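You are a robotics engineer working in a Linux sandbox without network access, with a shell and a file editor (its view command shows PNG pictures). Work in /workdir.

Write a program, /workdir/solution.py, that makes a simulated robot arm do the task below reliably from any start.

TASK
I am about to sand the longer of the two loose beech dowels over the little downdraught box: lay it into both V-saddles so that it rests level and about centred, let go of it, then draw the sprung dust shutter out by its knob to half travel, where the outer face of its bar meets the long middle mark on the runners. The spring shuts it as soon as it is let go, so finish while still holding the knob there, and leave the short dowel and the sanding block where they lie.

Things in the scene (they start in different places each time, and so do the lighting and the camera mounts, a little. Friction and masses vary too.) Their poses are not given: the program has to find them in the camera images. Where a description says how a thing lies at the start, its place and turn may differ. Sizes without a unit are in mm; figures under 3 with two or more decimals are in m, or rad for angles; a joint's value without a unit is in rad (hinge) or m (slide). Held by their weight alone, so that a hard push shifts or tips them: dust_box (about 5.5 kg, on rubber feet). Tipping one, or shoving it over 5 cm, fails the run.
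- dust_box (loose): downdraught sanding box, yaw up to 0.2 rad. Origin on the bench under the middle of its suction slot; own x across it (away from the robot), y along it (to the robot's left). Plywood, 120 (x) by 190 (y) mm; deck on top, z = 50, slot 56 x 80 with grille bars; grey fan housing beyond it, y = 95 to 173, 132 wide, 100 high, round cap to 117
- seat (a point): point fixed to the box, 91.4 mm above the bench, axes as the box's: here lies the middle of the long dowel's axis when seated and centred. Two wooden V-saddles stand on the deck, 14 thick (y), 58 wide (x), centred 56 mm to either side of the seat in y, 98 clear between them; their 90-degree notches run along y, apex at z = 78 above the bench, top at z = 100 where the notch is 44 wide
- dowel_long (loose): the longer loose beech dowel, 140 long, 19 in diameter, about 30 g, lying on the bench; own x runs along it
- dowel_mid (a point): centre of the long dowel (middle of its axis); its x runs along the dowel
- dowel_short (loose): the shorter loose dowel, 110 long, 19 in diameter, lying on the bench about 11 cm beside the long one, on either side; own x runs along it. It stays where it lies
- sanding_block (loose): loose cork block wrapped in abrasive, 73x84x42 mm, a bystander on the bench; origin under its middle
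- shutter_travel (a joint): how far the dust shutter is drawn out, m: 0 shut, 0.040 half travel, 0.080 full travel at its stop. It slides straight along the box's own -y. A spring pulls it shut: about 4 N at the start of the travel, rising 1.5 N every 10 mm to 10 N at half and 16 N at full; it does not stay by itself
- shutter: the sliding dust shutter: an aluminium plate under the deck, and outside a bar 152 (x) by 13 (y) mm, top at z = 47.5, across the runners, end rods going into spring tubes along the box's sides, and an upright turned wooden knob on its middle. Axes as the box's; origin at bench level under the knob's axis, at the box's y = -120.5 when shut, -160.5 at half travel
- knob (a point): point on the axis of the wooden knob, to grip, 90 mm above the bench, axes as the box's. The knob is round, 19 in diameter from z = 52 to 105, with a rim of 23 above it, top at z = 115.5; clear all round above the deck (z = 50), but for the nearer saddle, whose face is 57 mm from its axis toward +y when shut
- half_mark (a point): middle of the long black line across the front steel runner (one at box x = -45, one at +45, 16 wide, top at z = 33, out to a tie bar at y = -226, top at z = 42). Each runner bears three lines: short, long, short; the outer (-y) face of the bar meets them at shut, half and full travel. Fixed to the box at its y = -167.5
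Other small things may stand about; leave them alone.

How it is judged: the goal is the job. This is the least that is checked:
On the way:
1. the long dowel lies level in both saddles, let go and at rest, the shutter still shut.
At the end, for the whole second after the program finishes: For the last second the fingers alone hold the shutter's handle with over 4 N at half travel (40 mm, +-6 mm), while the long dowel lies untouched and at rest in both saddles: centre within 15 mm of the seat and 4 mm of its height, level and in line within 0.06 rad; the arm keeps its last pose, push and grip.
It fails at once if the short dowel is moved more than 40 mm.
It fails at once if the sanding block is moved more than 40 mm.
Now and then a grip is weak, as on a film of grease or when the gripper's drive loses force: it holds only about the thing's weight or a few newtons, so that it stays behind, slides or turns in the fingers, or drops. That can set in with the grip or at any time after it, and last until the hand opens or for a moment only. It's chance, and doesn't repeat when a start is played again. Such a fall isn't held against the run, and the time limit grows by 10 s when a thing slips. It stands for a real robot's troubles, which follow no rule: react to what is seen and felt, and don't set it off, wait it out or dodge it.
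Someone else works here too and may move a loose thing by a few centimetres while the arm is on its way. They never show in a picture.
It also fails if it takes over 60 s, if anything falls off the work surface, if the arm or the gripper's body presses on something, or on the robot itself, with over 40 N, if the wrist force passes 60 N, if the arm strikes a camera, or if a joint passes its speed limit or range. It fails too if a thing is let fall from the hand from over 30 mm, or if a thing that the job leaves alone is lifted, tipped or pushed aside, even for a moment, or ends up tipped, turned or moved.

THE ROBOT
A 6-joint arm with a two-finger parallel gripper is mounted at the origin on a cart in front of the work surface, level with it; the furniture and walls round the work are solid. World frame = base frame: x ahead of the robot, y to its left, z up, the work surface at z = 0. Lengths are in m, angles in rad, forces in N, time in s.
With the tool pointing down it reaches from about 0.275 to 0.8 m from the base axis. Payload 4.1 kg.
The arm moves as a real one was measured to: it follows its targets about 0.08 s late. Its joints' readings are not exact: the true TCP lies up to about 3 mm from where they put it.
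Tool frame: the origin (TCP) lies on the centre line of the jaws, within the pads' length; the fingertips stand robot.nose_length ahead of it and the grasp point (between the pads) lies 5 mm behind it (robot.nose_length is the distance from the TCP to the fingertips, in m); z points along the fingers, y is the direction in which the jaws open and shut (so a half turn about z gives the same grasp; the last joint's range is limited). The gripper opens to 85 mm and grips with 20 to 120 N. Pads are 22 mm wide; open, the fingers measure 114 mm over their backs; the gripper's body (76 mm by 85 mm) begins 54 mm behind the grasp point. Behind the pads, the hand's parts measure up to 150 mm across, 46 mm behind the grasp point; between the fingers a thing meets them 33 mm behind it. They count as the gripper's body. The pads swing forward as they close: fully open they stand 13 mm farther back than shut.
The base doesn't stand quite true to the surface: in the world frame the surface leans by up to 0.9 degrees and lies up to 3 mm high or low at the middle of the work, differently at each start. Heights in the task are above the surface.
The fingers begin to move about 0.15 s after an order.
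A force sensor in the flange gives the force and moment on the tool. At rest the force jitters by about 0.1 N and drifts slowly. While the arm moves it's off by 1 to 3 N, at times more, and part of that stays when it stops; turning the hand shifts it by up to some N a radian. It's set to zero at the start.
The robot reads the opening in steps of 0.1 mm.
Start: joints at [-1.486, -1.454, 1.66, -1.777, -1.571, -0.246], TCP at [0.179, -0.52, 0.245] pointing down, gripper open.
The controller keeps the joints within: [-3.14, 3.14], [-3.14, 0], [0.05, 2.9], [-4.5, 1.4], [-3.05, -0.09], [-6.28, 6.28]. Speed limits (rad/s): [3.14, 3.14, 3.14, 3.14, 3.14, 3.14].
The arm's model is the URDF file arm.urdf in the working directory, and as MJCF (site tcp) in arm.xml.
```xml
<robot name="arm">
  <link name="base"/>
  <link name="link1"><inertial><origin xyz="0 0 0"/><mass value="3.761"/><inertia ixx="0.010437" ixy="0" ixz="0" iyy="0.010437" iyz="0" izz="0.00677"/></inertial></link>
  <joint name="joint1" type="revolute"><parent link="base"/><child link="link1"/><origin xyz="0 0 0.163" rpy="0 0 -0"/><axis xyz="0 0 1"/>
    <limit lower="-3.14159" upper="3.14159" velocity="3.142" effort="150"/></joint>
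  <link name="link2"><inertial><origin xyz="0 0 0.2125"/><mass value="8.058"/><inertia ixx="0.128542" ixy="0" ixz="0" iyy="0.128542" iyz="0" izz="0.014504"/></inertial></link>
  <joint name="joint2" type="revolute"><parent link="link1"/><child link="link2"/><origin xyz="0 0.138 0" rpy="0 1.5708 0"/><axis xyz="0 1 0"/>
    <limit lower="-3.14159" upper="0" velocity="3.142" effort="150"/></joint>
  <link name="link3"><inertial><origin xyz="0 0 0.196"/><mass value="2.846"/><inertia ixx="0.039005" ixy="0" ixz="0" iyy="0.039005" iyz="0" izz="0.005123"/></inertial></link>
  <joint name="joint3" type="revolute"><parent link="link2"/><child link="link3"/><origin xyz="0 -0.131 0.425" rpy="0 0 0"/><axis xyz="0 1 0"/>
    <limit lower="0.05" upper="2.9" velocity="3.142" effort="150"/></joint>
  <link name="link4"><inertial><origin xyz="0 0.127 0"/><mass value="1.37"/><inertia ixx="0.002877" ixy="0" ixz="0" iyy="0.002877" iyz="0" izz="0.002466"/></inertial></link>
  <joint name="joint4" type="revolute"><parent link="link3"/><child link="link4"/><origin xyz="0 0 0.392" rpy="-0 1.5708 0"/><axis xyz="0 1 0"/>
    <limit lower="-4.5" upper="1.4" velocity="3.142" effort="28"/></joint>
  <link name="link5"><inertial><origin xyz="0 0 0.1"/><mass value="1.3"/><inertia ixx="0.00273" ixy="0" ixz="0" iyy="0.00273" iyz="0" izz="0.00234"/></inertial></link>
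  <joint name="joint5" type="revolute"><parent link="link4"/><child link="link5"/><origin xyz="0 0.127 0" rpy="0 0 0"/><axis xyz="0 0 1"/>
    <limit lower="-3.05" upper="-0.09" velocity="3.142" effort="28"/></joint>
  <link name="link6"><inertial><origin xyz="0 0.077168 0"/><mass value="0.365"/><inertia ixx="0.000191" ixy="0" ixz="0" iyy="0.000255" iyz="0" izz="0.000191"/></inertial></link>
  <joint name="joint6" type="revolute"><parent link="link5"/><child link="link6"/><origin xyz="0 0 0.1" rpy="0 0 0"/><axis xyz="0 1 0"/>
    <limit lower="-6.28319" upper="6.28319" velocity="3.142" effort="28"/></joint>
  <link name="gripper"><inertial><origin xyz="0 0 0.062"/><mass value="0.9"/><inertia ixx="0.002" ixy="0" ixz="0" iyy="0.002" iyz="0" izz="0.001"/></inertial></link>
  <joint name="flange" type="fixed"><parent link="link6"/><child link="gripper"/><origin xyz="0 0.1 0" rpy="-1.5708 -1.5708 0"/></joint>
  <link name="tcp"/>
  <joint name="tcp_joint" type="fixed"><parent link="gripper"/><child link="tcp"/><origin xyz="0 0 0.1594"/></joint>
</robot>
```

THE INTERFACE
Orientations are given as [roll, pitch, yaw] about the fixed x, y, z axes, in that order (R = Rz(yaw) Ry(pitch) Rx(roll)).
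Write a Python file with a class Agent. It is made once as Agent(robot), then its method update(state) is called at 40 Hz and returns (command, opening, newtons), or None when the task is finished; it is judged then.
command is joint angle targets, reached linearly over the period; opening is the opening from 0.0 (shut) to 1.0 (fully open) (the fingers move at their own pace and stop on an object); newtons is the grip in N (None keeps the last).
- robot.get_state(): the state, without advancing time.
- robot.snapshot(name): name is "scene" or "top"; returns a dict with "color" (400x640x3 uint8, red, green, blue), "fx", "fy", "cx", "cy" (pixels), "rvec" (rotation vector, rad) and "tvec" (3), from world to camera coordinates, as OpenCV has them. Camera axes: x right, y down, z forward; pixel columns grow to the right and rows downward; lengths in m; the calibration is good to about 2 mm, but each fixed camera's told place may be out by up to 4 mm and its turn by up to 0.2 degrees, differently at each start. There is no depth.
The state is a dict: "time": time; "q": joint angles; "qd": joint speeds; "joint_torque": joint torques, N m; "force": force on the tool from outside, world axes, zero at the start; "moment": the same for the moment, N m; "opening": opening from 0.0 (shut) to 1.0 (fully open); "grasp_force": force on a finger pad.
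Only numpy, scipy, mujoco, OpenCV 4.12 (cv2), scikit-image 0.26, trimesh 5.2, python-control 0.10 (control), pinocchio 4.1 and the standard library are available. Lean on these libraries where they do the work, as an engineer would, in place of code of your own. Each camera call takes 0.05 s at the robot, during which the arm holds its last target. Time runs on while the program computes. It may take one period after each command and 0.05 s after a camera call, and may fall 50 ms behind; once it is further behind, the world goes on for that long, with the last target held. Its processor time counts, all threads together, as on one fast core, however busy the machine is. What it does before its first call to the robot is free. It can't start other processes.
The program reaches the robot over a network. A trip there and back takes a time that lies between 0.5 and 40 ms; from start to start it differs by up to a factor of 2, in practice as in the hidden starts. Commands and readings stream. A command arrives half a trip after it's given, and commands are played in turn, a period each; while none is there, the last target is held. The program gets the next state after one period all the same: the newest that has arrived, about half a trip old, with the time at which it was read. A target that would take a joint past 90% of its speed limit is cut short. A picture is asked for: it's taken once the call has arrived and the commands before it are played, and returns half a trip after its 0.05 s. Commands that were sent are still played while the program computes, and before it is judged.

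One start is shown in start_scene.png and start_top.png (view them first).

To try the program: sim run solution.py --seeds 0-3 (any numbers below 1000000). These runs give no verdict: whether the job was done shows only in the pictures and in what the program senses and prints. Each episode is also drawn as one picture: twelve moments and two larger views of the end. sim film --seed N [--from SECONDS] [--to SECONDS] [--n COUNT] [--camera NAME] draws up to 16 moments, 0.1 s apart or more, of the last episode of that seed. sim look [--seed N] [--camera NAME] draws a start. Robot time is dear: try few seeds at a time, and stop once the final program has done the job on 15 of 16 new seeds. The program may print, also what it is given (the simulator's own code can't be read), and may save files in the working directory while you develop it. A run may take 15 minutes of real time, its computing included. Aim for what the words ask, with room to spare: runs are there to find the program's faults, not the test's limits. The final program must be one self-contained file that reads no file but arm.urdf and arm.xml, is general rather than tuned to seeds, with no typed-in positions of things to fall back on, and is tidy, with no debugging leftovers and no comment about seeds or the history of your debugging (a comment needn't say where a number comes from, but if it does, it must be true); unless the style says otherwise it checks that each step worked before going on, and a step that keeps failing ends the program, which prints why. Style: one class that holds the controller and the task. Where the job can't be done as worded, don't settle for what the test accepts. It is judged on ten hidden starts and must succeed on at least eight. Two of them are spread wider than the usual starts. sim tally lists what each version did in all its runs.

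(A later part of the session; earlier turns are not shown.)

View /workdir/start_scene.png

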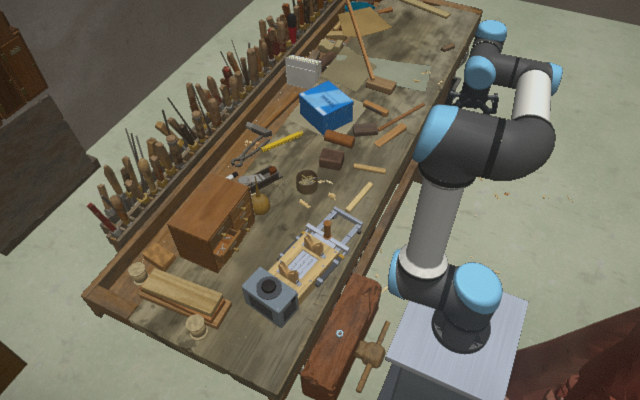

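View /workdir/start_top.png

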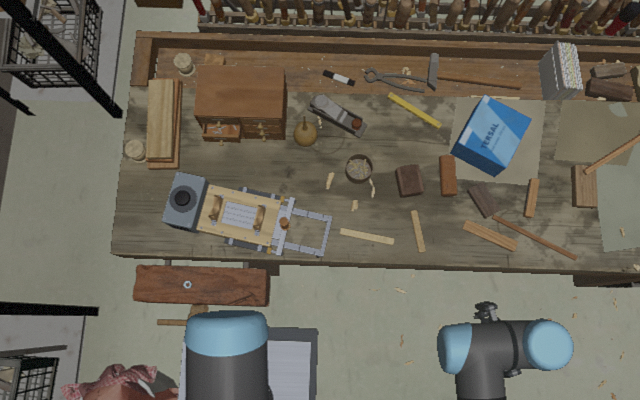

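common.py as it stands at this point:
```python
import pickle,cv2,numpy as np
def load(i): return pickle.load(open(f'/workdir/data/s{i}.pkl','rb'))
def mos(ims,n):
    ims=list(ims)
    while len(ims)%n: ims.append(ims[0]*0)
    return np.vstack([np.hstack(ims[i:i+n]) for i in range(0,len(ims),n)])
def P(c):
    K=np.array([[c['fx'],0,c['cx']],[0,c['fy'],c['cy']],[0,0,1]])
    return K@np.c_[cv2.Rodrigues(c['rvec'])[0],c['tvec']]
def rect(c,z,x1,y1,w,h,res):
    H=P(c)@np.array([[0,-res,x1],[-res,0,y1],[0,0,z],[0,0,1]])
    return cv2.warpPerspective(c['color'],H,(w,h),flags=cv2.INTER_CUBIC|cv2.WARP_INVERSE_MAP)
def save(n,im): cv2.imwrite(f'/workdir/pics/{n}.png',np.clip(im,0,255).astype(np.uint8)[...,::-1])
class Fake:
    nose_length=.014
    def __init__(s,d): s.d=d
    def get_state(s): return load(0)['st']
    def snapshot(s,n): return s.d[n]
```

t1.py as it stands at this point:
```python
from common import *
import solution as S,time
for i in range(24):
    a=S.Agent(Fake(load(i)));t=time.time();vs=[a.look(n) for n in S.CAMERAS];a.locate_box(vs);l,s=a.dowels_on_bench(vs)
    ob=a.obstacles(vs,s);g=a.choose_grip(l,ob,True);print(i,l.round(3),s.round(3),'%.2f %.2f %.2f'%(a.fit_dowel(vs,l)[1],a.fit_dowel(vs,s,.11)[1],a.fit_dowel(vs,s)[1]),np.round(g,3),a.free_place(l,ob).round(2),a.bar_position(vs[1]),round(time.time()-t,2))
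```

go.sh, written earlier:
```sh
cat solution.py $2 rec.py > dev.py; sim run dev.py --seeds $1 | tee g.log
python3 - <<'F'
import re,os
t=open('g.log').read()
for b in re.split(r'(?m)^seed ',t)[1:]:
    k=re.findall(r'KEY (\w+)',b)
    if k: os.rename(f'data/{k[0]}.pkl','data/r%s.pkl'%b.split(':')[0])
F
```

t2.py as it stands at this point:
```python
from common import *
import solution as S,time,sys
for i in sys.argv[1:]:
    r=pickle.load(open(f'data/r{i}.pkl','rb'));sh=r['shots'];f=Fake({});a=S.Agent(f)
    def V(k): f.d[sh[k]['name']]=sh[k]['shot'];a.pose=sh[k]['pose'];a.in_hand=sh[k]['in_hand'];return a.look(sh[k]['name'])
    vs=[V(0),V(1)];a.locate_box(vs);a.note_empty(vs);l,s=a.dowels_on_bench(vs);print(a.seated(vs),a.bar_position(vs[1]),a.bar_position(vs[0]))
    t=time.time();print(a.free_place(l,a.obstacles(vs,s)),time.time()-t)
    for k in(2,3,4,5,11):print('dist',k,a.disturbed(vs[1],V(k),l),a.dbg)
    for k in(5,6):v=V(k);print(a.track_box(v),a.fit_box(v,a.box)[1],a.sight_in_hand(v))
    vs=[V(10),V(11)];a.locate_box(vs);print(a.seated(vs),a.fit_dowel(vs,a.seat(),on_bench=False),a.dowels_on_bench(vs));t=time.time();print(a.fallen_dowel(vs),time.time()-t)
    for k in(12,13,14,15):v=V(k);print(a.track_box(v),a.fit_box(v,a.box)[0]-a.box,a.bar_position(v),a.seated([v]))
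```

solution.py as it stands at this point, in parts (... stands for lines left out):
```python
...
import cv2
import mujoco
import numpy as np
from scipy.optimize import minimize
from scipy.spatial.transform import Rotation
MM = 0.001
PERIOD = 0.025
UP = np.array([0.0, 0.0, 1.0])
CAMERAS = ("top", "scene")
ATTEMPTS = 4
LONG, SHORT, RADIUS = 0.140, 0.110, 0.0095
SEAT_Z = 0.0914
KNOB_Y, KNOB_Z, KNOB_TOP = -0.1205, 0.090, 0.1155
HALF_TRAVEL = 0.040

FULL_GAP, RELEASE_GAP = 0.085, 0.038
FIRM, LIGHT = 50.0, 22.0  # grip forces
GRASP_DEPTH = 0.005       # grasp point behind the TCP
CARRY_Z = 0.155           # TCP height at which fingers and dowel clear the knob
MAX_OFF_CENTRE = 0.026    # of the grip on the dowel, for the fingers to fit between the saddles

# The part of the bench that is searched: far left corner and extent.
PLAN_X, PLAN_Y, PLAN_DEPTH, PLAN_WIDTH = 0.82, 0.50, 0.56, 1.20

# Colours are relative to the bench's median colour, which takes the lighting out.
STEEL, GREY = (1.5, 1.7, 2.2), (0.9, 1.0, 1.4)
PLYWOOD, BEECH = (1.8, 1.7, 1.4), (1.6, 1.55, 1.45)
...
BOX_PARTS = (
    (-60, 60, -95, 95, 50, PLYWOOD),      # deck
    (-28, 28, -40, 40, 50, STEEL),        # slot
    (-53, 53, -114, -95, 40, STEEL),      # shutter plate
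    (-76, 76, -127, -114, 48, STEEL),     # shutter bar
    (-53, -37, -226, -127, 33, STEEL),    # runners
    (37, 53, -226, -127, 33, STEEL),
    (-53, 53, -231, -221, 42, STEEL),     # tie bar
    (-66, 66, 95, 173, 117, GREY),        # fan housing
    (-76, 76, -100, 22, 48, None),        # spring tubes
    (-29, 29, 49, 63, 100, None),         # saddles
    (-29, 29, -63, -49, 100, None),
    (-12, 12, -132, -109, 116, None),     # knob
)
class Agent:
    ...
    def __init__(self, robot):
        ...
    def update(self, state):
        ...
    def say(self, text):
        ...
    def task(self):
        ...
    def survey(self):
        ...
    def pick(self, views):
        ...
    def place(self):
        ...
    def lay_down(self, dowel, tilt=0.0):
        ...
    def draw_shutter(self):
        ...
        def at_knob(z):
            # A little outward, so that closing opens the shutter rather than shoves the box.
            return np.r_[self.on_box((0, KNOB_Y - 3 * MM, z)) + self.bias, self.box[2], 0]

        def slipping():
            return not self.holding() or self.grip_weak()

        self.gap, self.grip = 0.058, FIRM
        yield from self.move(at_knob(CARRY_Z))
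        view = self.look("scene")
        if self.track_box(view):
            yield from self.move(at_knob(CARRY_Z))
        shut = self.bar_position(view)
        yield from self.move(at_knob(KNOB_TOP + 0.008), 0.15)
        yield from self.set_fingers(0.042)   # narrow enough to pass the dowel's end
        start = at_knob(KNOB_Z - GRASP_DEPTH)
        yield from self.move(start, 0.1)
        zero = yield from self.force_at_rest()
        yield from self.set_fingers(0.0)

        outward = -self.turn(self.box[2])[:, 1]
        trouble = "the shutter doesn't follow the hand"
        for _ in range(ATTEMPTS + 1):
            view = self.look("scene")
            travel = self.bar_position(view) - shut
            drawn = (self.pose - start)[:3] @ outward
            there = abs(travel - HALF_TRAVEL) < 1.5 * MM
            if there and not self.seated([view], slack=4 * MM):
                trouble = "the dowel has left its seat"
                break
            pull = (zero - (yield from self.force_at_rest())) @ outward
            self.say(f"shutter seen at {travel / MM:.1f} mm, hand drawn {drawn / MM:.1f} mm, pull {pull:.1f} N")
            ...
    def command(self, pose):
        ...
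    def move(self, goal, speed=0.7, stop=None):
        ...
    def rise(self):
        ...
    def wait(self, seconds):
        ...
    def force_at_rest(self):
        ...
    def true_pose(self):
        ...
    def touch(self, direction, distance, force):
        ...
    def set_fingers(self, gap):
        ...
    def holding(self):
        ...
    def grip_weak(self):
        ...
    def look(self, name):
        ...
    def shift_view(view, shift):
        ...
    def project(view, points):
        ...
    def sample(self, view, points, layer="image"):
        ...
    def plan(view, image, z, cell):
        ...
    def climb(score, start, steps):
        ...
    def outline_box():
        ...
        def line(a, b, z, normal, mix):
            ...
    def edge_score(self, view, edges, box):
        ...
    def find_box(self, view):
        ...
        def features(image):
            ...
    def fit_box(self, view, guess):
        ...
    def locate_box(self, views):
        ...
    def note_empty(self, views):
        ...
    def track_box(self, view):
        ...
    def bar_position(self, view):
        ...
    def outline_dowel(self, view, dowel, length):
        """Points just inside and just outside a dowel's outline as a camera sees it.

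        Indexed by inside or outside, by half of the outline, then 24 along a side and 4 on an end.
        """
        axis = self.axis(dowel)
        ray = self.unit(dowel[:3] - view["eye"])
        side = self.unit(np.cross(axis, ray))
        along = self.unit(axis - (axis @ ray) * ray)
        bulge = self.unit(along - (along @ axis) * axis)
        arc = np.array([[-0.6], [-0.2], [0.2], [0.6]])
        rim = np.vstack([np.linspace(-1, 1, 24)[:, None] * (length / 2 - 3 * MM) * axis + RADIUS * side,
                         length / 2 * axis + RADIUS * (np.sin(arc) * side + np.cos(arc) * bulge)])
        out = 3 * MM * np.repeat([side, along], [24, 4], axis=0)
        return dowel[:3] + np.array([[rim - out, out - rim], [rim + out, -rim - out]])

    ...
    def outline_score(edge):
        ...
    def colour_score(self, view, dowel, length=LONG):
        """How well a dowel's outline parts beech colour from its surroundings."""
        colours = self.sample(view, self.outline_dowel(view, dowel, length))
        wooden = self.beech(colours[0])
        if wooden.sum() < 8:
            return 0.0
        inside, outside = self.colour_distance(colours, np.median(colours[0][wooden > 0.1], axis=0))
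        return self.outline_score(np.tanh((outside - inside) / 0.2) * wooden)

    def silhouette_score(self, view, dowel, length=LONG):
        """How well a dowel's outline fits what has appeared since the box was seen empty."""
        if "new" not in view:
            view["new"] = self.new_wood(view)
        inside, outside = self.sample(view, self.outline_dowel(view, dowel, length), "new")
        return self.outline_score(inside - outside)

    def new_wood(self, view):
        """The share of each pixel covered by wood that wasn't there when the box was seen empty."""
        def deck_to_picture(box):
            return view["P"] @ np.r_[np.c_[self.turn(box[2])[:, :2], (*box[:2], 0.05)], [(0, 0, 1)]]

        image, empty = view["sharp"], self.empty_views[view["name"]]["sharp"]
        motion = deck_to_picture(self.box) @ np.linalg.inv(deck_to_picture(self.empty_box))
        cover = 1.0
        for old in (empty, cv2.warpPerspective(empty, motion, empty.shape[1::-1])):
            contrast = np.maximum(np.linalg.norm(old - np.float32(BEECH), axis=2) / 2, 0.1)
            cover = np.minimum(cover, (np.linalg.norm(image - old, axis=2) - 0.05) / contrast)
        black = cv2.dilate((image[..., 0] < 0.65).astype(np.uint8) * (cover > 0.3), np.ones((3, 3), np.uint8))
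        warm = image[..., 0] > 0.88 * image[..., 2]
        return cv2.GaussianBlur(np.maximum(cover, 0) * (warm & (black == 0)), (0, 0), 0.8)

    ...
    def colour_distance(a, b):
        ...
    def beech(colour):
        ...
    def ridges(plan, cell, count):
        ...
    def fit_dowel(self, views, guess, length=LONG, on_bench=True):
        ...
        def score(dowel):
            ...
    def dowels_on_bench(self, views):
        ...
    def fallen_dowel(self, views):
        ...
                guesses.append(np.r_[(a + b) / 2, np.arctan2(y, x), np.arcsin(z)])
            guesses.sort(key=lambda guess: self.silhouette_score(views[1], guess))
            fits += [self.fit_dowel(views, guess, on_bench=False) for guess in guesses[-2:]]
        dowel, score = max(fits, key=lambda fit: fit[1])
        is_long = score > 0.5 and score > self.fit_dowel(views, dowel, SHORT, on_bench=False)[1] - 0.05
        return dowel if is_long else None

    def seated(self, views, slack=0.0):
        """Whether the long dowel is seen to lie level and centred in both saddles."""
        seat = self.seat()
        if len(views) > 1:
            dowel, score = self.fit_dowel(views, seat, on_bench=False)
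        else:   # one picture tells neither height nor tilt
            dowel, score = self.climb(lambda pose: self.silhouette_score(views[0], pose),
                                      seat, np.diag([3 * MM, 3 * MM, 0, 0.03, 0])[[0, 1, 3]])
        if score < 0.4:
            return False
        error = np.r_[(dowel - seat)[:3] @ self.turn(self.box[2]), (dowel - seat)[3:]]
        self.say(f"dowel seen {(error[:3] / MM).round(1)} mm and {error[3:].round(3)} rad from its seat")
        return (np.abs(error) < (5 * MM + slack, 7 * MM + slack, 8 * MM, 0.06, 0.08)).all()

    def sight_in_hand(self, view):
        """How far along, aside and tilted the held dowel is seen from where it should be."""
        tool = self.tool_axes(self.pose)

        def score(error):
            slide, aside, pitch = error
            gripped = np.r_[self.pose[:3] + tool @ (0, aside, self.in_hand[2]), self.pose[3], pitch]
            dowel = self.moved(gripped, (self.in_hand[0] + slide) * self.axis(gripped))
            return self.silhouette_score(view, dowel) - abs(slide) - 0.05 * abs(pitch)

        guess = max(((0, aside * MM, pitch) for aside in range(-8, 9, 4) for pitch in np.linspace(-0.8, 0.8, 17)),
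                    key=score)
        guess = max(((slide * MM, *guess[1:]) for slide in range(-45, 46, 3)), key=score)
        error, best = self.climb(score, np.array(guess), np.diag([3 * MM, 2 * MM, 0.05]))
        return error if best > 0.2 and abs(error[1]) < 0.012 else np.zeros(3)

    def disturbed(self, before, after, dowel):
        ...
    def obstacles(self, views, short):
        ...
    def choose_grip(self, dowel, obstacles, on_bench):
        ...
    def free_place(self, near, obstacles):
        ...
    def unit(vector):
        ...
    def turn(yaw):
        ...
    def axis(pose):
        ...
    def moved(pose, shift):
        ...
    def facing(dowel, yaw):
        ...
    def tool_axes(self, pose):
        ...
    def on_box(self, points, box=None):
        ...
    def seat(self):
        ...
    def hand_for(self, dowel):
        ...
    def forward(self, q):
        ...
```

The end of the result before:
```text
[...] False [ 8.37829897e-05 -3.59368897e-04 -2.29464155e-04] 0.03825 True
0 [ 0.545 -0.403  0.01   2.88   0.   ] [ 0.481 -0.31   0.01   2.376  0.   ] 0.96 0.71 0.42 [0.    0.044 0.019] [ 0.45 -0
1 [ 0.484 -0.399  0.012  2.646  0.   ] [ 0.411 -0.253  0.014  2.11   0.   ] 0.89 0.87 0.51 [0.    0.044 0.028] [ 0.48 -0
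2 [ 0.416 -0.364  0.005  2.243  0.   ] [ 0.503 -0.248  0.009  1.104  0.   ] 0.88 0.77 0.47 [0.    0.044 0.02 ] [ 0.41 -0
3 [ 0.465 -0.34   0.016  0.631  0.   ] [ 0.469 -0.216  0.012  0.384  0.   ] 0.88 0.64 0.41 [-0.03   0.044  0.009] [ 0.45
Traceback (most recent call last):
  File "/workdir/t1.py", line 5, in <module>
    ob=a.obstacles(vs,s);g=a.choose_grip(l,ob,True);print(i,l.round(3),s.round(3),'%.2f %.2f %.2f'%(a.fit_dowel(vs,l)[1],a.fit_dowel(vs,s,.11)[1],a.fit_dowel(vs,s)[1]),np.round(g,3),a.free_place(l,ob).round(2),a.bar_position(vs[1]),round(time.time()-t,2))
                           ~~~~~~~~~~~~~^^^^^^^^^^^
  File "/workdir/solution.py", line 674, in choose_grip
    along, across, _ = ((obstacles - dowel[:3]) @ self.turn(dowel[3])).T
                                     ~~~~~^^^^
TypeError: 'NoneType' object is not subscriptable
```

```bash
cd /workdir; python3 - <<'E'
s=open('solution.py').read()
def between(s,a,b,new):
    i=s.index(a);j=s.index(b,i);return s[:i]+new+s[j:]
s=between(s,'        colours = self.sample(view, self.outline','    def silhouette_score','''        outline = self.outline_dowel(view, dowel, length)
        spine = self.sample(view, (outline[0, 0, :24] + outline[0, 1, 23::-1]) / 2)
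        wooden = self.beech(spine)
        if wooden.sum() < 4:
            return 0.0
        inside, outside = self.colour_distance(self.sample(view, outline), np.median(spine[wooden > 0.1], axis=0))
        weight = [np.r_[row, np.full(4, row[-2])] for row in (wooden, wooden[::-1])]
        return self.outline_score(np.tanh((outside - inside) / 0.2) * weight)

''')
open('solution.py','w').write(s)
E
cat > t3.py <<'E'
from common import *
import solution as S,time,sys
ims=[]
for i in sys.argv[1:]:
    r=pickle.load(open(f'data/r{i}.pkl','rb'));sh=r['shots'];f=Fake({});a=S.Agent(f)
    def V(k): f.d[sh[k]['name']]=sh[k]['shot'];a.pose=sh[k]['pose'];a.in_hand=sh[k]['in_hand'];return a.look(sh[k]['name'])
    vs=[V(0),V(1)];a.locate_box(vs);a.note_empty(vs)
    vs=[V(10),V(11)];a.locate_box(vs);a.seated(vs)
    for v in vs:
        p=a.project(v,a.outline_dowel(v,a.seat(),.14).mean(0).reshape(-1,3));u,w=p.mean(0).astype(int)-36
        for im in(v['sharp']*110,np.dstack([v['new']*255]*3)):
            im=cv2.resize(im[w:w+72,u:u+72],None,fx=6,fy=6,interpolation=0)
            for q in p: cv2.circle(im,np.int32((q-(u,w)+.5)*6),2,(255,0,0),-1)
            ims.append(im)
save('a',mos(ims,4))
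E
python3 t3.py 0 1
```

View /workdir/pics/a.png

```text
  0.0 s  dowel seen [-0.2 -3.6  2.7] mm and [ 0.026 -0.097] rad from its seat
  0.0 s  dowel seen [-0.8  2.5  7.9] mm and [ 0.027 -0.158] rad from its seat
```

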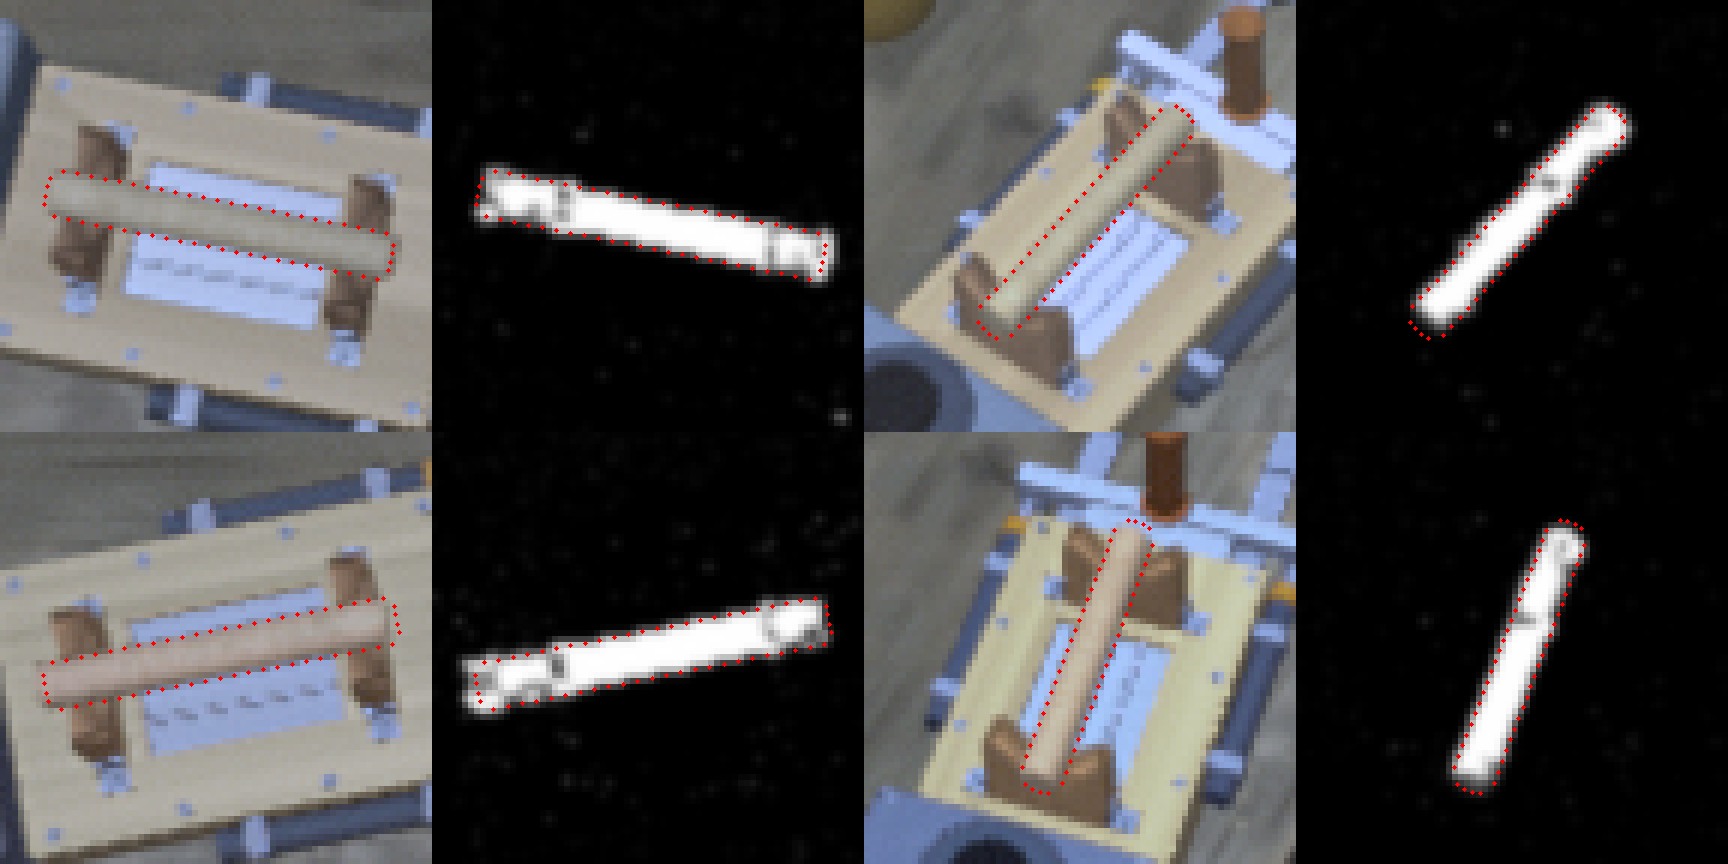

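```bash
cd /workdir; python3 - <<'E'
s=open('solution.py').read()
def between(s,a,b,new):
    i=s.index(a);j=s.index(b,i);return s[:i]+new+s[j:]
s=between(s,'    def seated','    def sight_in_hand','''    def seated(self, views, slack=0.0):
        """Whether the long dowel is seen centred and in line at the height of both notches."""
        seat = self.seat()
        dowel, _ = self.climb(lambda pose: sum(self.silhouette_score(view, pose) for view in views),
                              seat, np.diag([3 * MM, 3 * MM, 0, 0.03, 0])[[0, 1, 3]])
        if min(self.silhouette_score(view, dowel) for view in views) < 0.35:
            return False
        aside, along, _ = (dowel - seat)[:3] @ self.turn(self.box[2])
        skew = dowel[3] - seat[3]
        self.say(f"dowel seen in the saddles, {along / MM:.1f} mm along, {aside / MM:.1f} mm aside, skew {skew:.3f}")
        return abs(along) < 7 * MM + slack and abs(aside) < 4 * MM + slack and abs(skew) < 0.06

''')
s=s.replace("np.maximum(np.linalg.norm(old - np.float32(BEECH), axis=2) / 2, 0.1)","np.clip(np.linalg.norm(old - np.float32(BEECH), axis=2) / 2, 0.1, 0.3)")
s=s.replace("+ np.cos(arc) * bulge)","+ 0.6 * np.cos(arc) * bulge)")
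open('solution.py','w').write(s)
E
python3 t2.py 0 1 | grep -v dist | grep -v '^False \['; python3 t1.py | cut -c75-120|tr '\n' ' '; bash go.sh 2-5
```

```text
False -0.00125 -0.00075
[ 0.44939459 -0.48302305  0.0095     -2.4         0.        ] 0.04900169372558594
False 0.5892819511174169 [0.00011498 0.00256878 0.02575575]
False 0.5053995390223414 [ 0.00170172  0.00184222 -0.03632553]
  0.0 s  dowel seen in the saddles, -3.4 mm along, 0.3 mm aside, skew -0.002
True (array([ 0.48867462,  0.00501975,  0.09375969, -1.75453747, -0.06021387]), np.float64(0.6771280169487)) (None, array([ 0.4827072 , -0.31132521,  0.01197626,  2.37387427,  0.        ]))
[ 0.48867462  0.00501975  0.09375969 -1.75453747 -0.06021387] 0.46935296058654785
  0.0 s  dowel seen in the saddles, -3.7 mm along, 0.9 mm aside, skew -0.012
  0.0 s  dowel seen in the saddles, -4.1 mm along, 0.7 mm aside, skew -0.012
  0.0 s  dowel seen in the saddles, -3.8 mm along, 0.8 mm aside, skew -0.016
  0.0 s  dowel seen in the saddles, -3.9 mm along, 0.9 mm aside, skew -0.019
False -0.001 -0.0015
[ 0.47814152 -0.39952505  0.0095     -2.          0.        ] 0.04840421676635742
False 0.4453448225211696 [-0.00121554 -0.00196704  0.05900313]
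False 0.40058449448227684 [-0.00360457 -0.00028103 -0.00462165]
  0.0 s  dowel seen in the saddles, 2.0 mm along, 0.8 mm aside, skew -0.003
True (array([ 0.45759401,  0.05012358,  0.09647753, -1.38385249, -0.06345776]), np.float64(0.655039370059967)) (None, array([ 0.4108424 , -0.25460166,  0.01560264,  2.11707117,  0.        ]))
[ 0.45759401  0.05012358  0.09647753 -1.38385249 -0.06345776] 0.5118272304534912
  0.0 s  dowel seen in the saddles, 1.0 mm along, 1.0 mm aside, skew -0.004
  0.0 s  dowel seen in the saddles, 0.8 mm along, 1.0 mm aside, skew -0.003
  0.0 s  dowel seen in the saddles, 1.0 mm along, 1.0 mm aside, skew -0.005
  0.0 s  dowel seen in the saddles, 0.9 mm along, 0.9 mm aside, skew -0.004
] 0.98 0.92 0.51 [0.    0.044 0.018] [ 0.45 -0 ] 0.97 0.90 0.53 [0.    0.044 0.025] [ 0.48 -0 ] 0.92 0.81 0.47 [0.    0.044 0.022] [ 0.41 -0 ] 0.93 0.80 0.52 [-0.03   0.044  0.009] [ 0.45 ] 0.98 0.94 0.52 [0.    0.044 0.042] [ 0.46 -0 ] 0.97 0.96 0.56 [0.    0.044 0.021] [ 0.46 -0 ] 0.97 0.96 0.53 [0.    0.044 0.038] [ 0.45 -0 ] 0.99 0.97 0.53 [0.    0.044 0.013] [ 0.52 -0 ] 0.98 0.98 0.53 [-0.05   0.044  0.009] [ 0.41 ] 0.97 0.94 0.63 [0.05  0.044 0.01 ] [ 0.47 -0  ] 0.93 0.82 0.49 [0.    0.044 0.015] [ 0.44 -  ] 0.99 0.85 0.49 [0.    0.044 0.016] [ 0.51 -  ] 0.98 0.91 0.57 [0.    0.044 0.016] [ 0.41 -  ] 0.99 0.92 0.51 [0.    0.044 0.013] [ 0.51 -  ] 0.91 0.91 0.50 [0.    0.044 0.03 ] [ 0.47 -  ] 0.96 0.95 0.56 [-0.015  0.044  0.009] [ 0.4  ] 0.99 0.91 0.52 [0.    0.044 0.01 ] [ 0.49 -  ] 0.92 0.93 0.54 [0.015 0.044 0.01 ] [ 0.45 -  ] 0.91 0.91 0.51 [0.    0.044 0.018] [ 0.49 -  ] 0.93 0.98 0.54 [0.    0.044 0.042] [ 0.46 -  ] 0.88 0.72 0.46 [0.    0.044 0.023] [ 0.49 -  ] 0.91 0.96 0.53 [-0.005  0.044  0.01 ] [ 0.4  ] 0.98 0.96 0.54 [0.    0.044 0.046] [ 0.45 -  ] 0.89 0.84 0.51 [0.    0.044 0.008] [ 0.49 - seed 2: ran (25.29 s, 1.97 s of it while the program computed)
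  peaks (forces smoothed over 0.04 s; joint_speed as a share of its limit): {'wrist_N': 13.8, 'joint_speed': 0.55}; upsets: ['dowel_long was moved 19 mm at 1.6 s']
  printed:
      0.0 s  box at [ 0.471  0.034 -0.164], long dowel at [ 0.418 -0.366  0.006 -0.883 -0.   ]; grip 0 mm off its middle, 22 mm of room
      1.8 s  something has been moved
      2.8 s  box at [ 0.471  0.034 -0.165], long dowel at [ 0.434 -0.374  0.01  -0.878 -0.   ]; grip 0 mm off its middle, 33 mm of room
     11.6 s  held dowel seen -3.4 mm along, -1.0 mm aside, tilted 0.02
     16.5 s  dowel seen in the saddles, -0.0 mm along, 0.3 mm aside, skew -0.006
     21.5 s  shutter seen at -1.2 mm, hand drawn 0.0 mm, pull -13.0 N
     23.4 s  shutter seen at 37.8 mm, hand drawn 41.2 mm, pull 10.3 N
     23.7 s  dowel seen in the saddles, -0.6 mm along, 0.7 mm aside, skew -0.017
     24.0 s  shutter seen at 40.0 mm, hand drawn 43.5 mm, pull 10.6 N
     24.0 s  done
    KEY e28962
seed 3: ran (26.05 s, 1.97 s of it while the program computed)
  peaks (forces smoothed over 0.04 s; joint_speed as a share of its limit): {'wrist_N': 13.42, 'joint_speed': 0.71}; upsets: ['dowel_long was moved 25 mm at 1.8 s']
  printed:
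      0.0 s  box at [0.469 0.112 0.038], long dowel at [ 0.465 -0.341  0.014 -2.517 -0.   ]; grip 30 mm off its middle, 9 mm of room
      2.5 s  something has been moved
      3.5 s  box at [0.469 0.113 0.038], long dowel at [ 0.453 -0.319  0.015 -2.518 -0.   ]; grip 0 mm off its middle, 17 mm of room
     12.6 s  held dowel seen 5.5 mm along, -1.2 mm aside, tilted -0.01
     17.9 s  dowel seen in the saddles, 2.2 mm along, -0.0 mm aside, skew -0.003
     23.1 s  shutter seen at 4.5 mm, hand drawn 0.0 mm, pull 4.4 N
     24.4 s  dowel seen in the saddles, 0.8 mm along, 0.6 mm aside, skew -0.010
     24.7 s  shutter seen at 40.0 mm, hand drawn 35.5 mm, pull 10.7 N
     24.7 s  done
    KEY 405b8f
seed 4: ran (21.51 s, 1.12 s of it while the program computed)
  peaks (forces smoothed over 0.04 s; joint_speed as a share of its limit): {'wrist_N': 15.7, 'joint_speed': 0.55}
  printed:
      0.0 s  box at [0.475 0.035 0.122], long dowel at [ 0.446 -0.432  0.022 -0.433 -0.   ]; grip 0 mm off its middle, 42 mm of room
      8.7 s  held dowel seen -0.1 mm along, 3.7 mm aside, tilted -0.01
     13.5 s  dowel seen in the saddles, -4.8 mm along, 0.6 mm aside, skew -0.009
     18.5 s  shutter seen at 4.0 mm, hand drawn 0.0 mm, pull 4.1 N
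     19.9 s  dowel seen in the saddles, -4.1 mm along, 1.0 mm aside, skew 0.007
     20.2 s  shutter seen at 39.0 mm, hand drawn 36.0 mm, pull 10.2 N
     20.2 s  done
    KEY 28edc1
seed 5: ran (22.21 s, 1.08 s of it while the program computed)
  peaks (forces smoothed over 0.04 s; joint_speed as a share of its limit): {'wrist_N': 15.4, 'joint_speed': 0.54}
  printed:
      0.0 s  box at [ 0.501  0.079 -0.086], long dowel at [ 0.468 -0.374  0.015 -0.884 -0.   ]; grip 0 mm off its middle, 21 mm of room
      9.1 s  held dowel seen -1.1 mm along, -1.3 mm aside, tilted 0.02
     14.1 s  dowel seen in the saddles, -1.6 mm along, 0.7 mm aside, skew -0.008
     19.2 s  shutter seen at 2.8 mm, hand drawn 0.0 mm, pull 4.0 N
     20.6 s  dowel seen in the saddles, -2.0 mm along, 1.2 mm aside, skew -0.013
     20.9 s  shutter seen at 40.0 mm, hand drawn 37.3 mm, pull 10.3 N
     20.9 s  done
    KEY f89829
seed 2 drawn, picture: /workdir/pics/film_35_2.png
seed 3 drawn, picture: /workdir/pics/film_35_3.png
seed 4 drawn, picture: /workdir/pics/film_35_4.png
seed 5 drawn, picture: /workdir/pics/film_35_5.png
4 run
```

```bash
cd /workdir; python3 - <<'E'
s=open('solution.py').read()
s=s.replace('''            # A little outward, so that closing opens the shutter rather than shoves the box.
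''','').replace("KNOB_Y - 3 * MM","KNOB_Y - KNOB_LEAD").replace("drawn = (self.pose - start)[:3] @ outward","drawn = (self.pose - start)[:3] @ outward + KNOB_LEAD").replace("hand drawn {","hand at {")
s=s.replace("MAX_OFF_CENTRE = ","KNOB_LEAD = 0.006         # outward of the knob, so that gripping opens the shutter rather than shoves the box\nMAX_OFF_CENTRE = ")
open('solution.py','w').write(s)
E
bash go.sh 6-12
```

```text
seed 6: ran (20.43 s, 1.06 s of it while the program computed)
  peaks (forces smoothed over 0.04 s; joint_speed as a share of its limit): {'wrist_N': 16.19, 'joint_speed': 0.61}
  printed:
      0.0 s  box at [ 0.473 -0.027 -0.122], long dowel at [ 0.452 -0.356  0.016 -0.862 -0.   ]; grip 0 mm off its middle, 38 mm of room
      7.9 s  held dowel seen -2.7 mm along, -3.4 mm aside, tilted -0.01
     12.6 s  dowel seen in the saddles, 1.7 mm along, 1.1 mm aside, skew -0.005
     17.5 s  shutter seen at 5.0 mm, hand at 6.0 mm, pull 4.6 N
     18.8 s  dowel seen in the saddles, -0.9 mm along, 2.0 mm aside, skew -0.004
     19.1 s  shutter seen at 39.5 mm, hand at 41.0 mm, pull 10.3 N
     19.1 s  done
    KEY aece3a
seed 7: ran (23.26 s, 1.04 s of it while the program computed)
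  peaks (forces smoothed over 0.04 s; joint_speed as a share of its limit): {'wrist_N': 12.21, 'joint_speed': 0.7}
  printed:
      0.0 s  box at [ 0.48  0.1  -0.11], long dowel at [ 0.52  -0.413  0.009 -2.662 -0.   ]; grip 0 mm off its middle, 13 mm of room
      9.8 s  held dowel seen -0.5 mm along, 2.1 mm aside, tilted -0.02
     14.6 s  dowel seen in the saddles, -0.1 mm along, 0.4 mm aside, skew -0.010
     19.7 s  shutter seen at 5.5 mm, hand at 6.0 mm, pull 4.6 N
     21.3 s  shutter seen at 37.8 mm, hand at 40.5 mm, pull 10.4 N
     21.6 s  dowel seen in the saddles, -1.2 mm along, 1.2 mm aside, skew -0.032
     21.9 s  shutter seen at 39.8 mm, hand at 42.8 mm, pull 10.8 N
     21.9 s  done
    KEY 258224
seed 8: ran (38.93 s, 2.98 s of it while the program computed)
  peaks (forces smoothed over 0.04 s; joint_speed as a share of its limit): {'wrist_N': 20.95, 'joint_speed': 0.78}; upsets: ['dowel_long was moved 16 mm at 2.5 s']
  printed:
      0.0 s  box at [0.448 0.123 0.116], long dowel at [ 0.503 -0.32   0.017 -2.948 -0.   ]; grip 50 mm off its middle, 9 mm of room
      3.0 s  something has been moved
      4.0 s  box at [0.448 0.123 0.116], long dowel at [ 0.493 -0.314  0.013 -2.971 -0.   ]; grip 45 mm off its middle, 10 mm of room
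     15.1 s  the dowel had to be moved to where its middle can be gripped
     16.8 s  box at [0.448 0.123 0.116], long dowel at [ 0.404 -0.34   0.02  -1.545 -0.   ]; grip 0 mm off its middle, 13 mm of room
     25.6 s  held dowel seen -1.4 mm along, -0.5 mm aside, tilted -0.00
     31.0 s  dowel seen in the saddles, -1.6 mm along, 0.4 mm aside, skew -0.005
     36.1 s  shutter seen at 9.8 mm, hand at 6.0 mm, pull 2.6 N
     37.3 s  dowel seen in the saddles, -1.5 mm along, 0.5 mm aside, skew -0.012
     37.6 s  shutter seen at 40.2 mm, hand at 36.3 mm, pull 7.2 N
     37.6 s  done
    KEY 5d2a43
seed 9: ran (41.01 s, 2.85 s of it while the program computed)
  peaks (forces smoothed over 0.04 s; joint_speed as a share of its limit): {'wrist_N': 21.78, 'joint_speed': 0.79}; upsets: ['dowel_long was moved 22 mm at 2.3 s']
  printed:
      0.0 s  box at [0.466 0.072 0.113], long dowel at [ 0.562 -0.186  0.015 -2.339 -0.   ]; grip -50 mm off its middle, 10 mm of room
      2.9 s  something has been moved
      4.5 s  box at [0.466 0.072 0.113], long dowel at [ 0.544 -0.195  0.015 -2.356 -0.   ]; grip 55 mm off its middle, 5 mm of room
     16.4 s  the dowel had to be moved to where its middle can be gripped
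     18.4 s  box at [0.466 0.072 0.113], long dowel at [ 0.474 -0.235  0.015 -0.428 -0.   ]; grip 0 mm off its middle, 19 mm of room
     26.9 s  held dowel seen -2.5 mm along, -1.4 mm aside, tilted -0.06
     32.9 s  dowel seen in the saddles, 0.3 mm along, 0.9 mm aside, skew -0.003
     38.0 s  shutter seen at 4.0 mm, hand at 6.0 mm, pull 4.3 N
     39.4 s  dowel seen in the saddles, -1.1 mm along, 0.9 mm aside, skew -0.002
     39.7 s  shutter seen at 39.0 mm, hand at 42.0 mm, pull 10.0 N
     39.7 s  done
    KEY c21c47
seed 10: ran (21.05 s, 1.05 s of it while the program computed)
  peaks (forces smoothed over 0.04 s; joint_speed as a share of its limit): {'wrist_N': 13.46, 'joint_speed': 0.72}
  printed:
      0.0 s  box at [ 0.499  0.007 -0.142], long dowel at [ 0.426 -0.331  0.014 -0.598 -0.   ]; grip 0 mm off its middle, 15 mm of room
      8.4 s  held dowel seen 1.3 mm along, 0.1 mm aside, tilted -0.04
     13.1 s  dowel seen in the saddles, 2.0 mm along, 1.0 mm aside, skew -0.005
     18.1 s  shutter seen at 4.2 mm, hand at 6.0 mm, pull 4.3 N
     19.4 s  dowel seen in the saddles, 0.4 mm along, 1.7 mm aside, skew -0.006
     19.7 s  shutter seen at 39.8 mm, hand at 41.8 mm, pull 10.6 N
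     19.7 s  done
    KEY 0266d1
seed 11: ran (22.42 s, 1.12 s of it while the program computed)
  peaks (forces smoothed over 0.04 s; joint_speed as a share of its limit): {'wrist_N': 17.08, 'joint_speed': 0.7}
  printed:
      0.0 s  box at [ 0.452  0.015 -0.183], long dowel at [ 0.569 -0.374  0.018 -2.792 -0.   ]; grip 0 mm off its middle, 16 mm of room
      9.6 s  held dowel seen -0.9 mm along, 0.5 mm aside, tilted 0.10
     14.6 s  dowel seen in the saddles, 3.3 mm along, 0.2 mm aside, skew -0.010
     19.5 s  shutter seen at 7.0 mm, hand at 6.0 mm, pull 5.0 N
     20.8 s  dowel seen in the saddles, 1.9 mm along, 1.0 mm aside, skew -0.026
     21.1 s  shutter seen at 40.0 mm, hand at 39.0 mm, pull 10.3 N
     21.1 s  done
    KEY e266be
seed 12: ran (22.29 s, 1.09 s of it while the program computed)
  peaks (forces smoothed over 0.04 s; joint_speed as a share of its limit): {'wrist_N': 16.92, 'joint_speed': 0.57}
  printed:
      0.0 s  box at [ 0.468  0.095 -0.124], long dowel at [ 0.425 -0.442  0.022 -0.712 -0.   ]; grip 0 mm off its middle, 16 mm of room
      8.9 s  held dowel seen 4.2 mm along, -0.8 mm aside, tilted 0.02
     14.2 s  dowel seen in the saddles, 2.7 mm along, 0.5 mm aside, skew -0.007
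     19.3 s  shutter seen at 4.5 mm, hand at 6.0 mm, pull 5.1 N
     20.7 s  dowel seen in the saddles, 1.1 mm along, 1.9 mm aside, skew -0.024
     21.0 s  shutter seen at 40.5 mm, hand at 41.5 mm, pull 11.1 N
     21.0 s  done
    KEY 91850e
seed 6 drawn, picture: /workdir/pics/film_42_6.png
seed 7 drawn, picture: /workdir/pics/film_42_7.png
seed 8 drawn, picture: /workdir/pics/film_42_8.png
seed 9 drawn, picture: /workdir/pics/film_42_9.png
seed 10 drawn, picture: /workdir/pics/film_42_10.png
seed 11 drawn, picture: /workdir/pics/film_42_11.png
seed 12 drawn, picture: /workdir/pics/film_42_12.png
7 run
```

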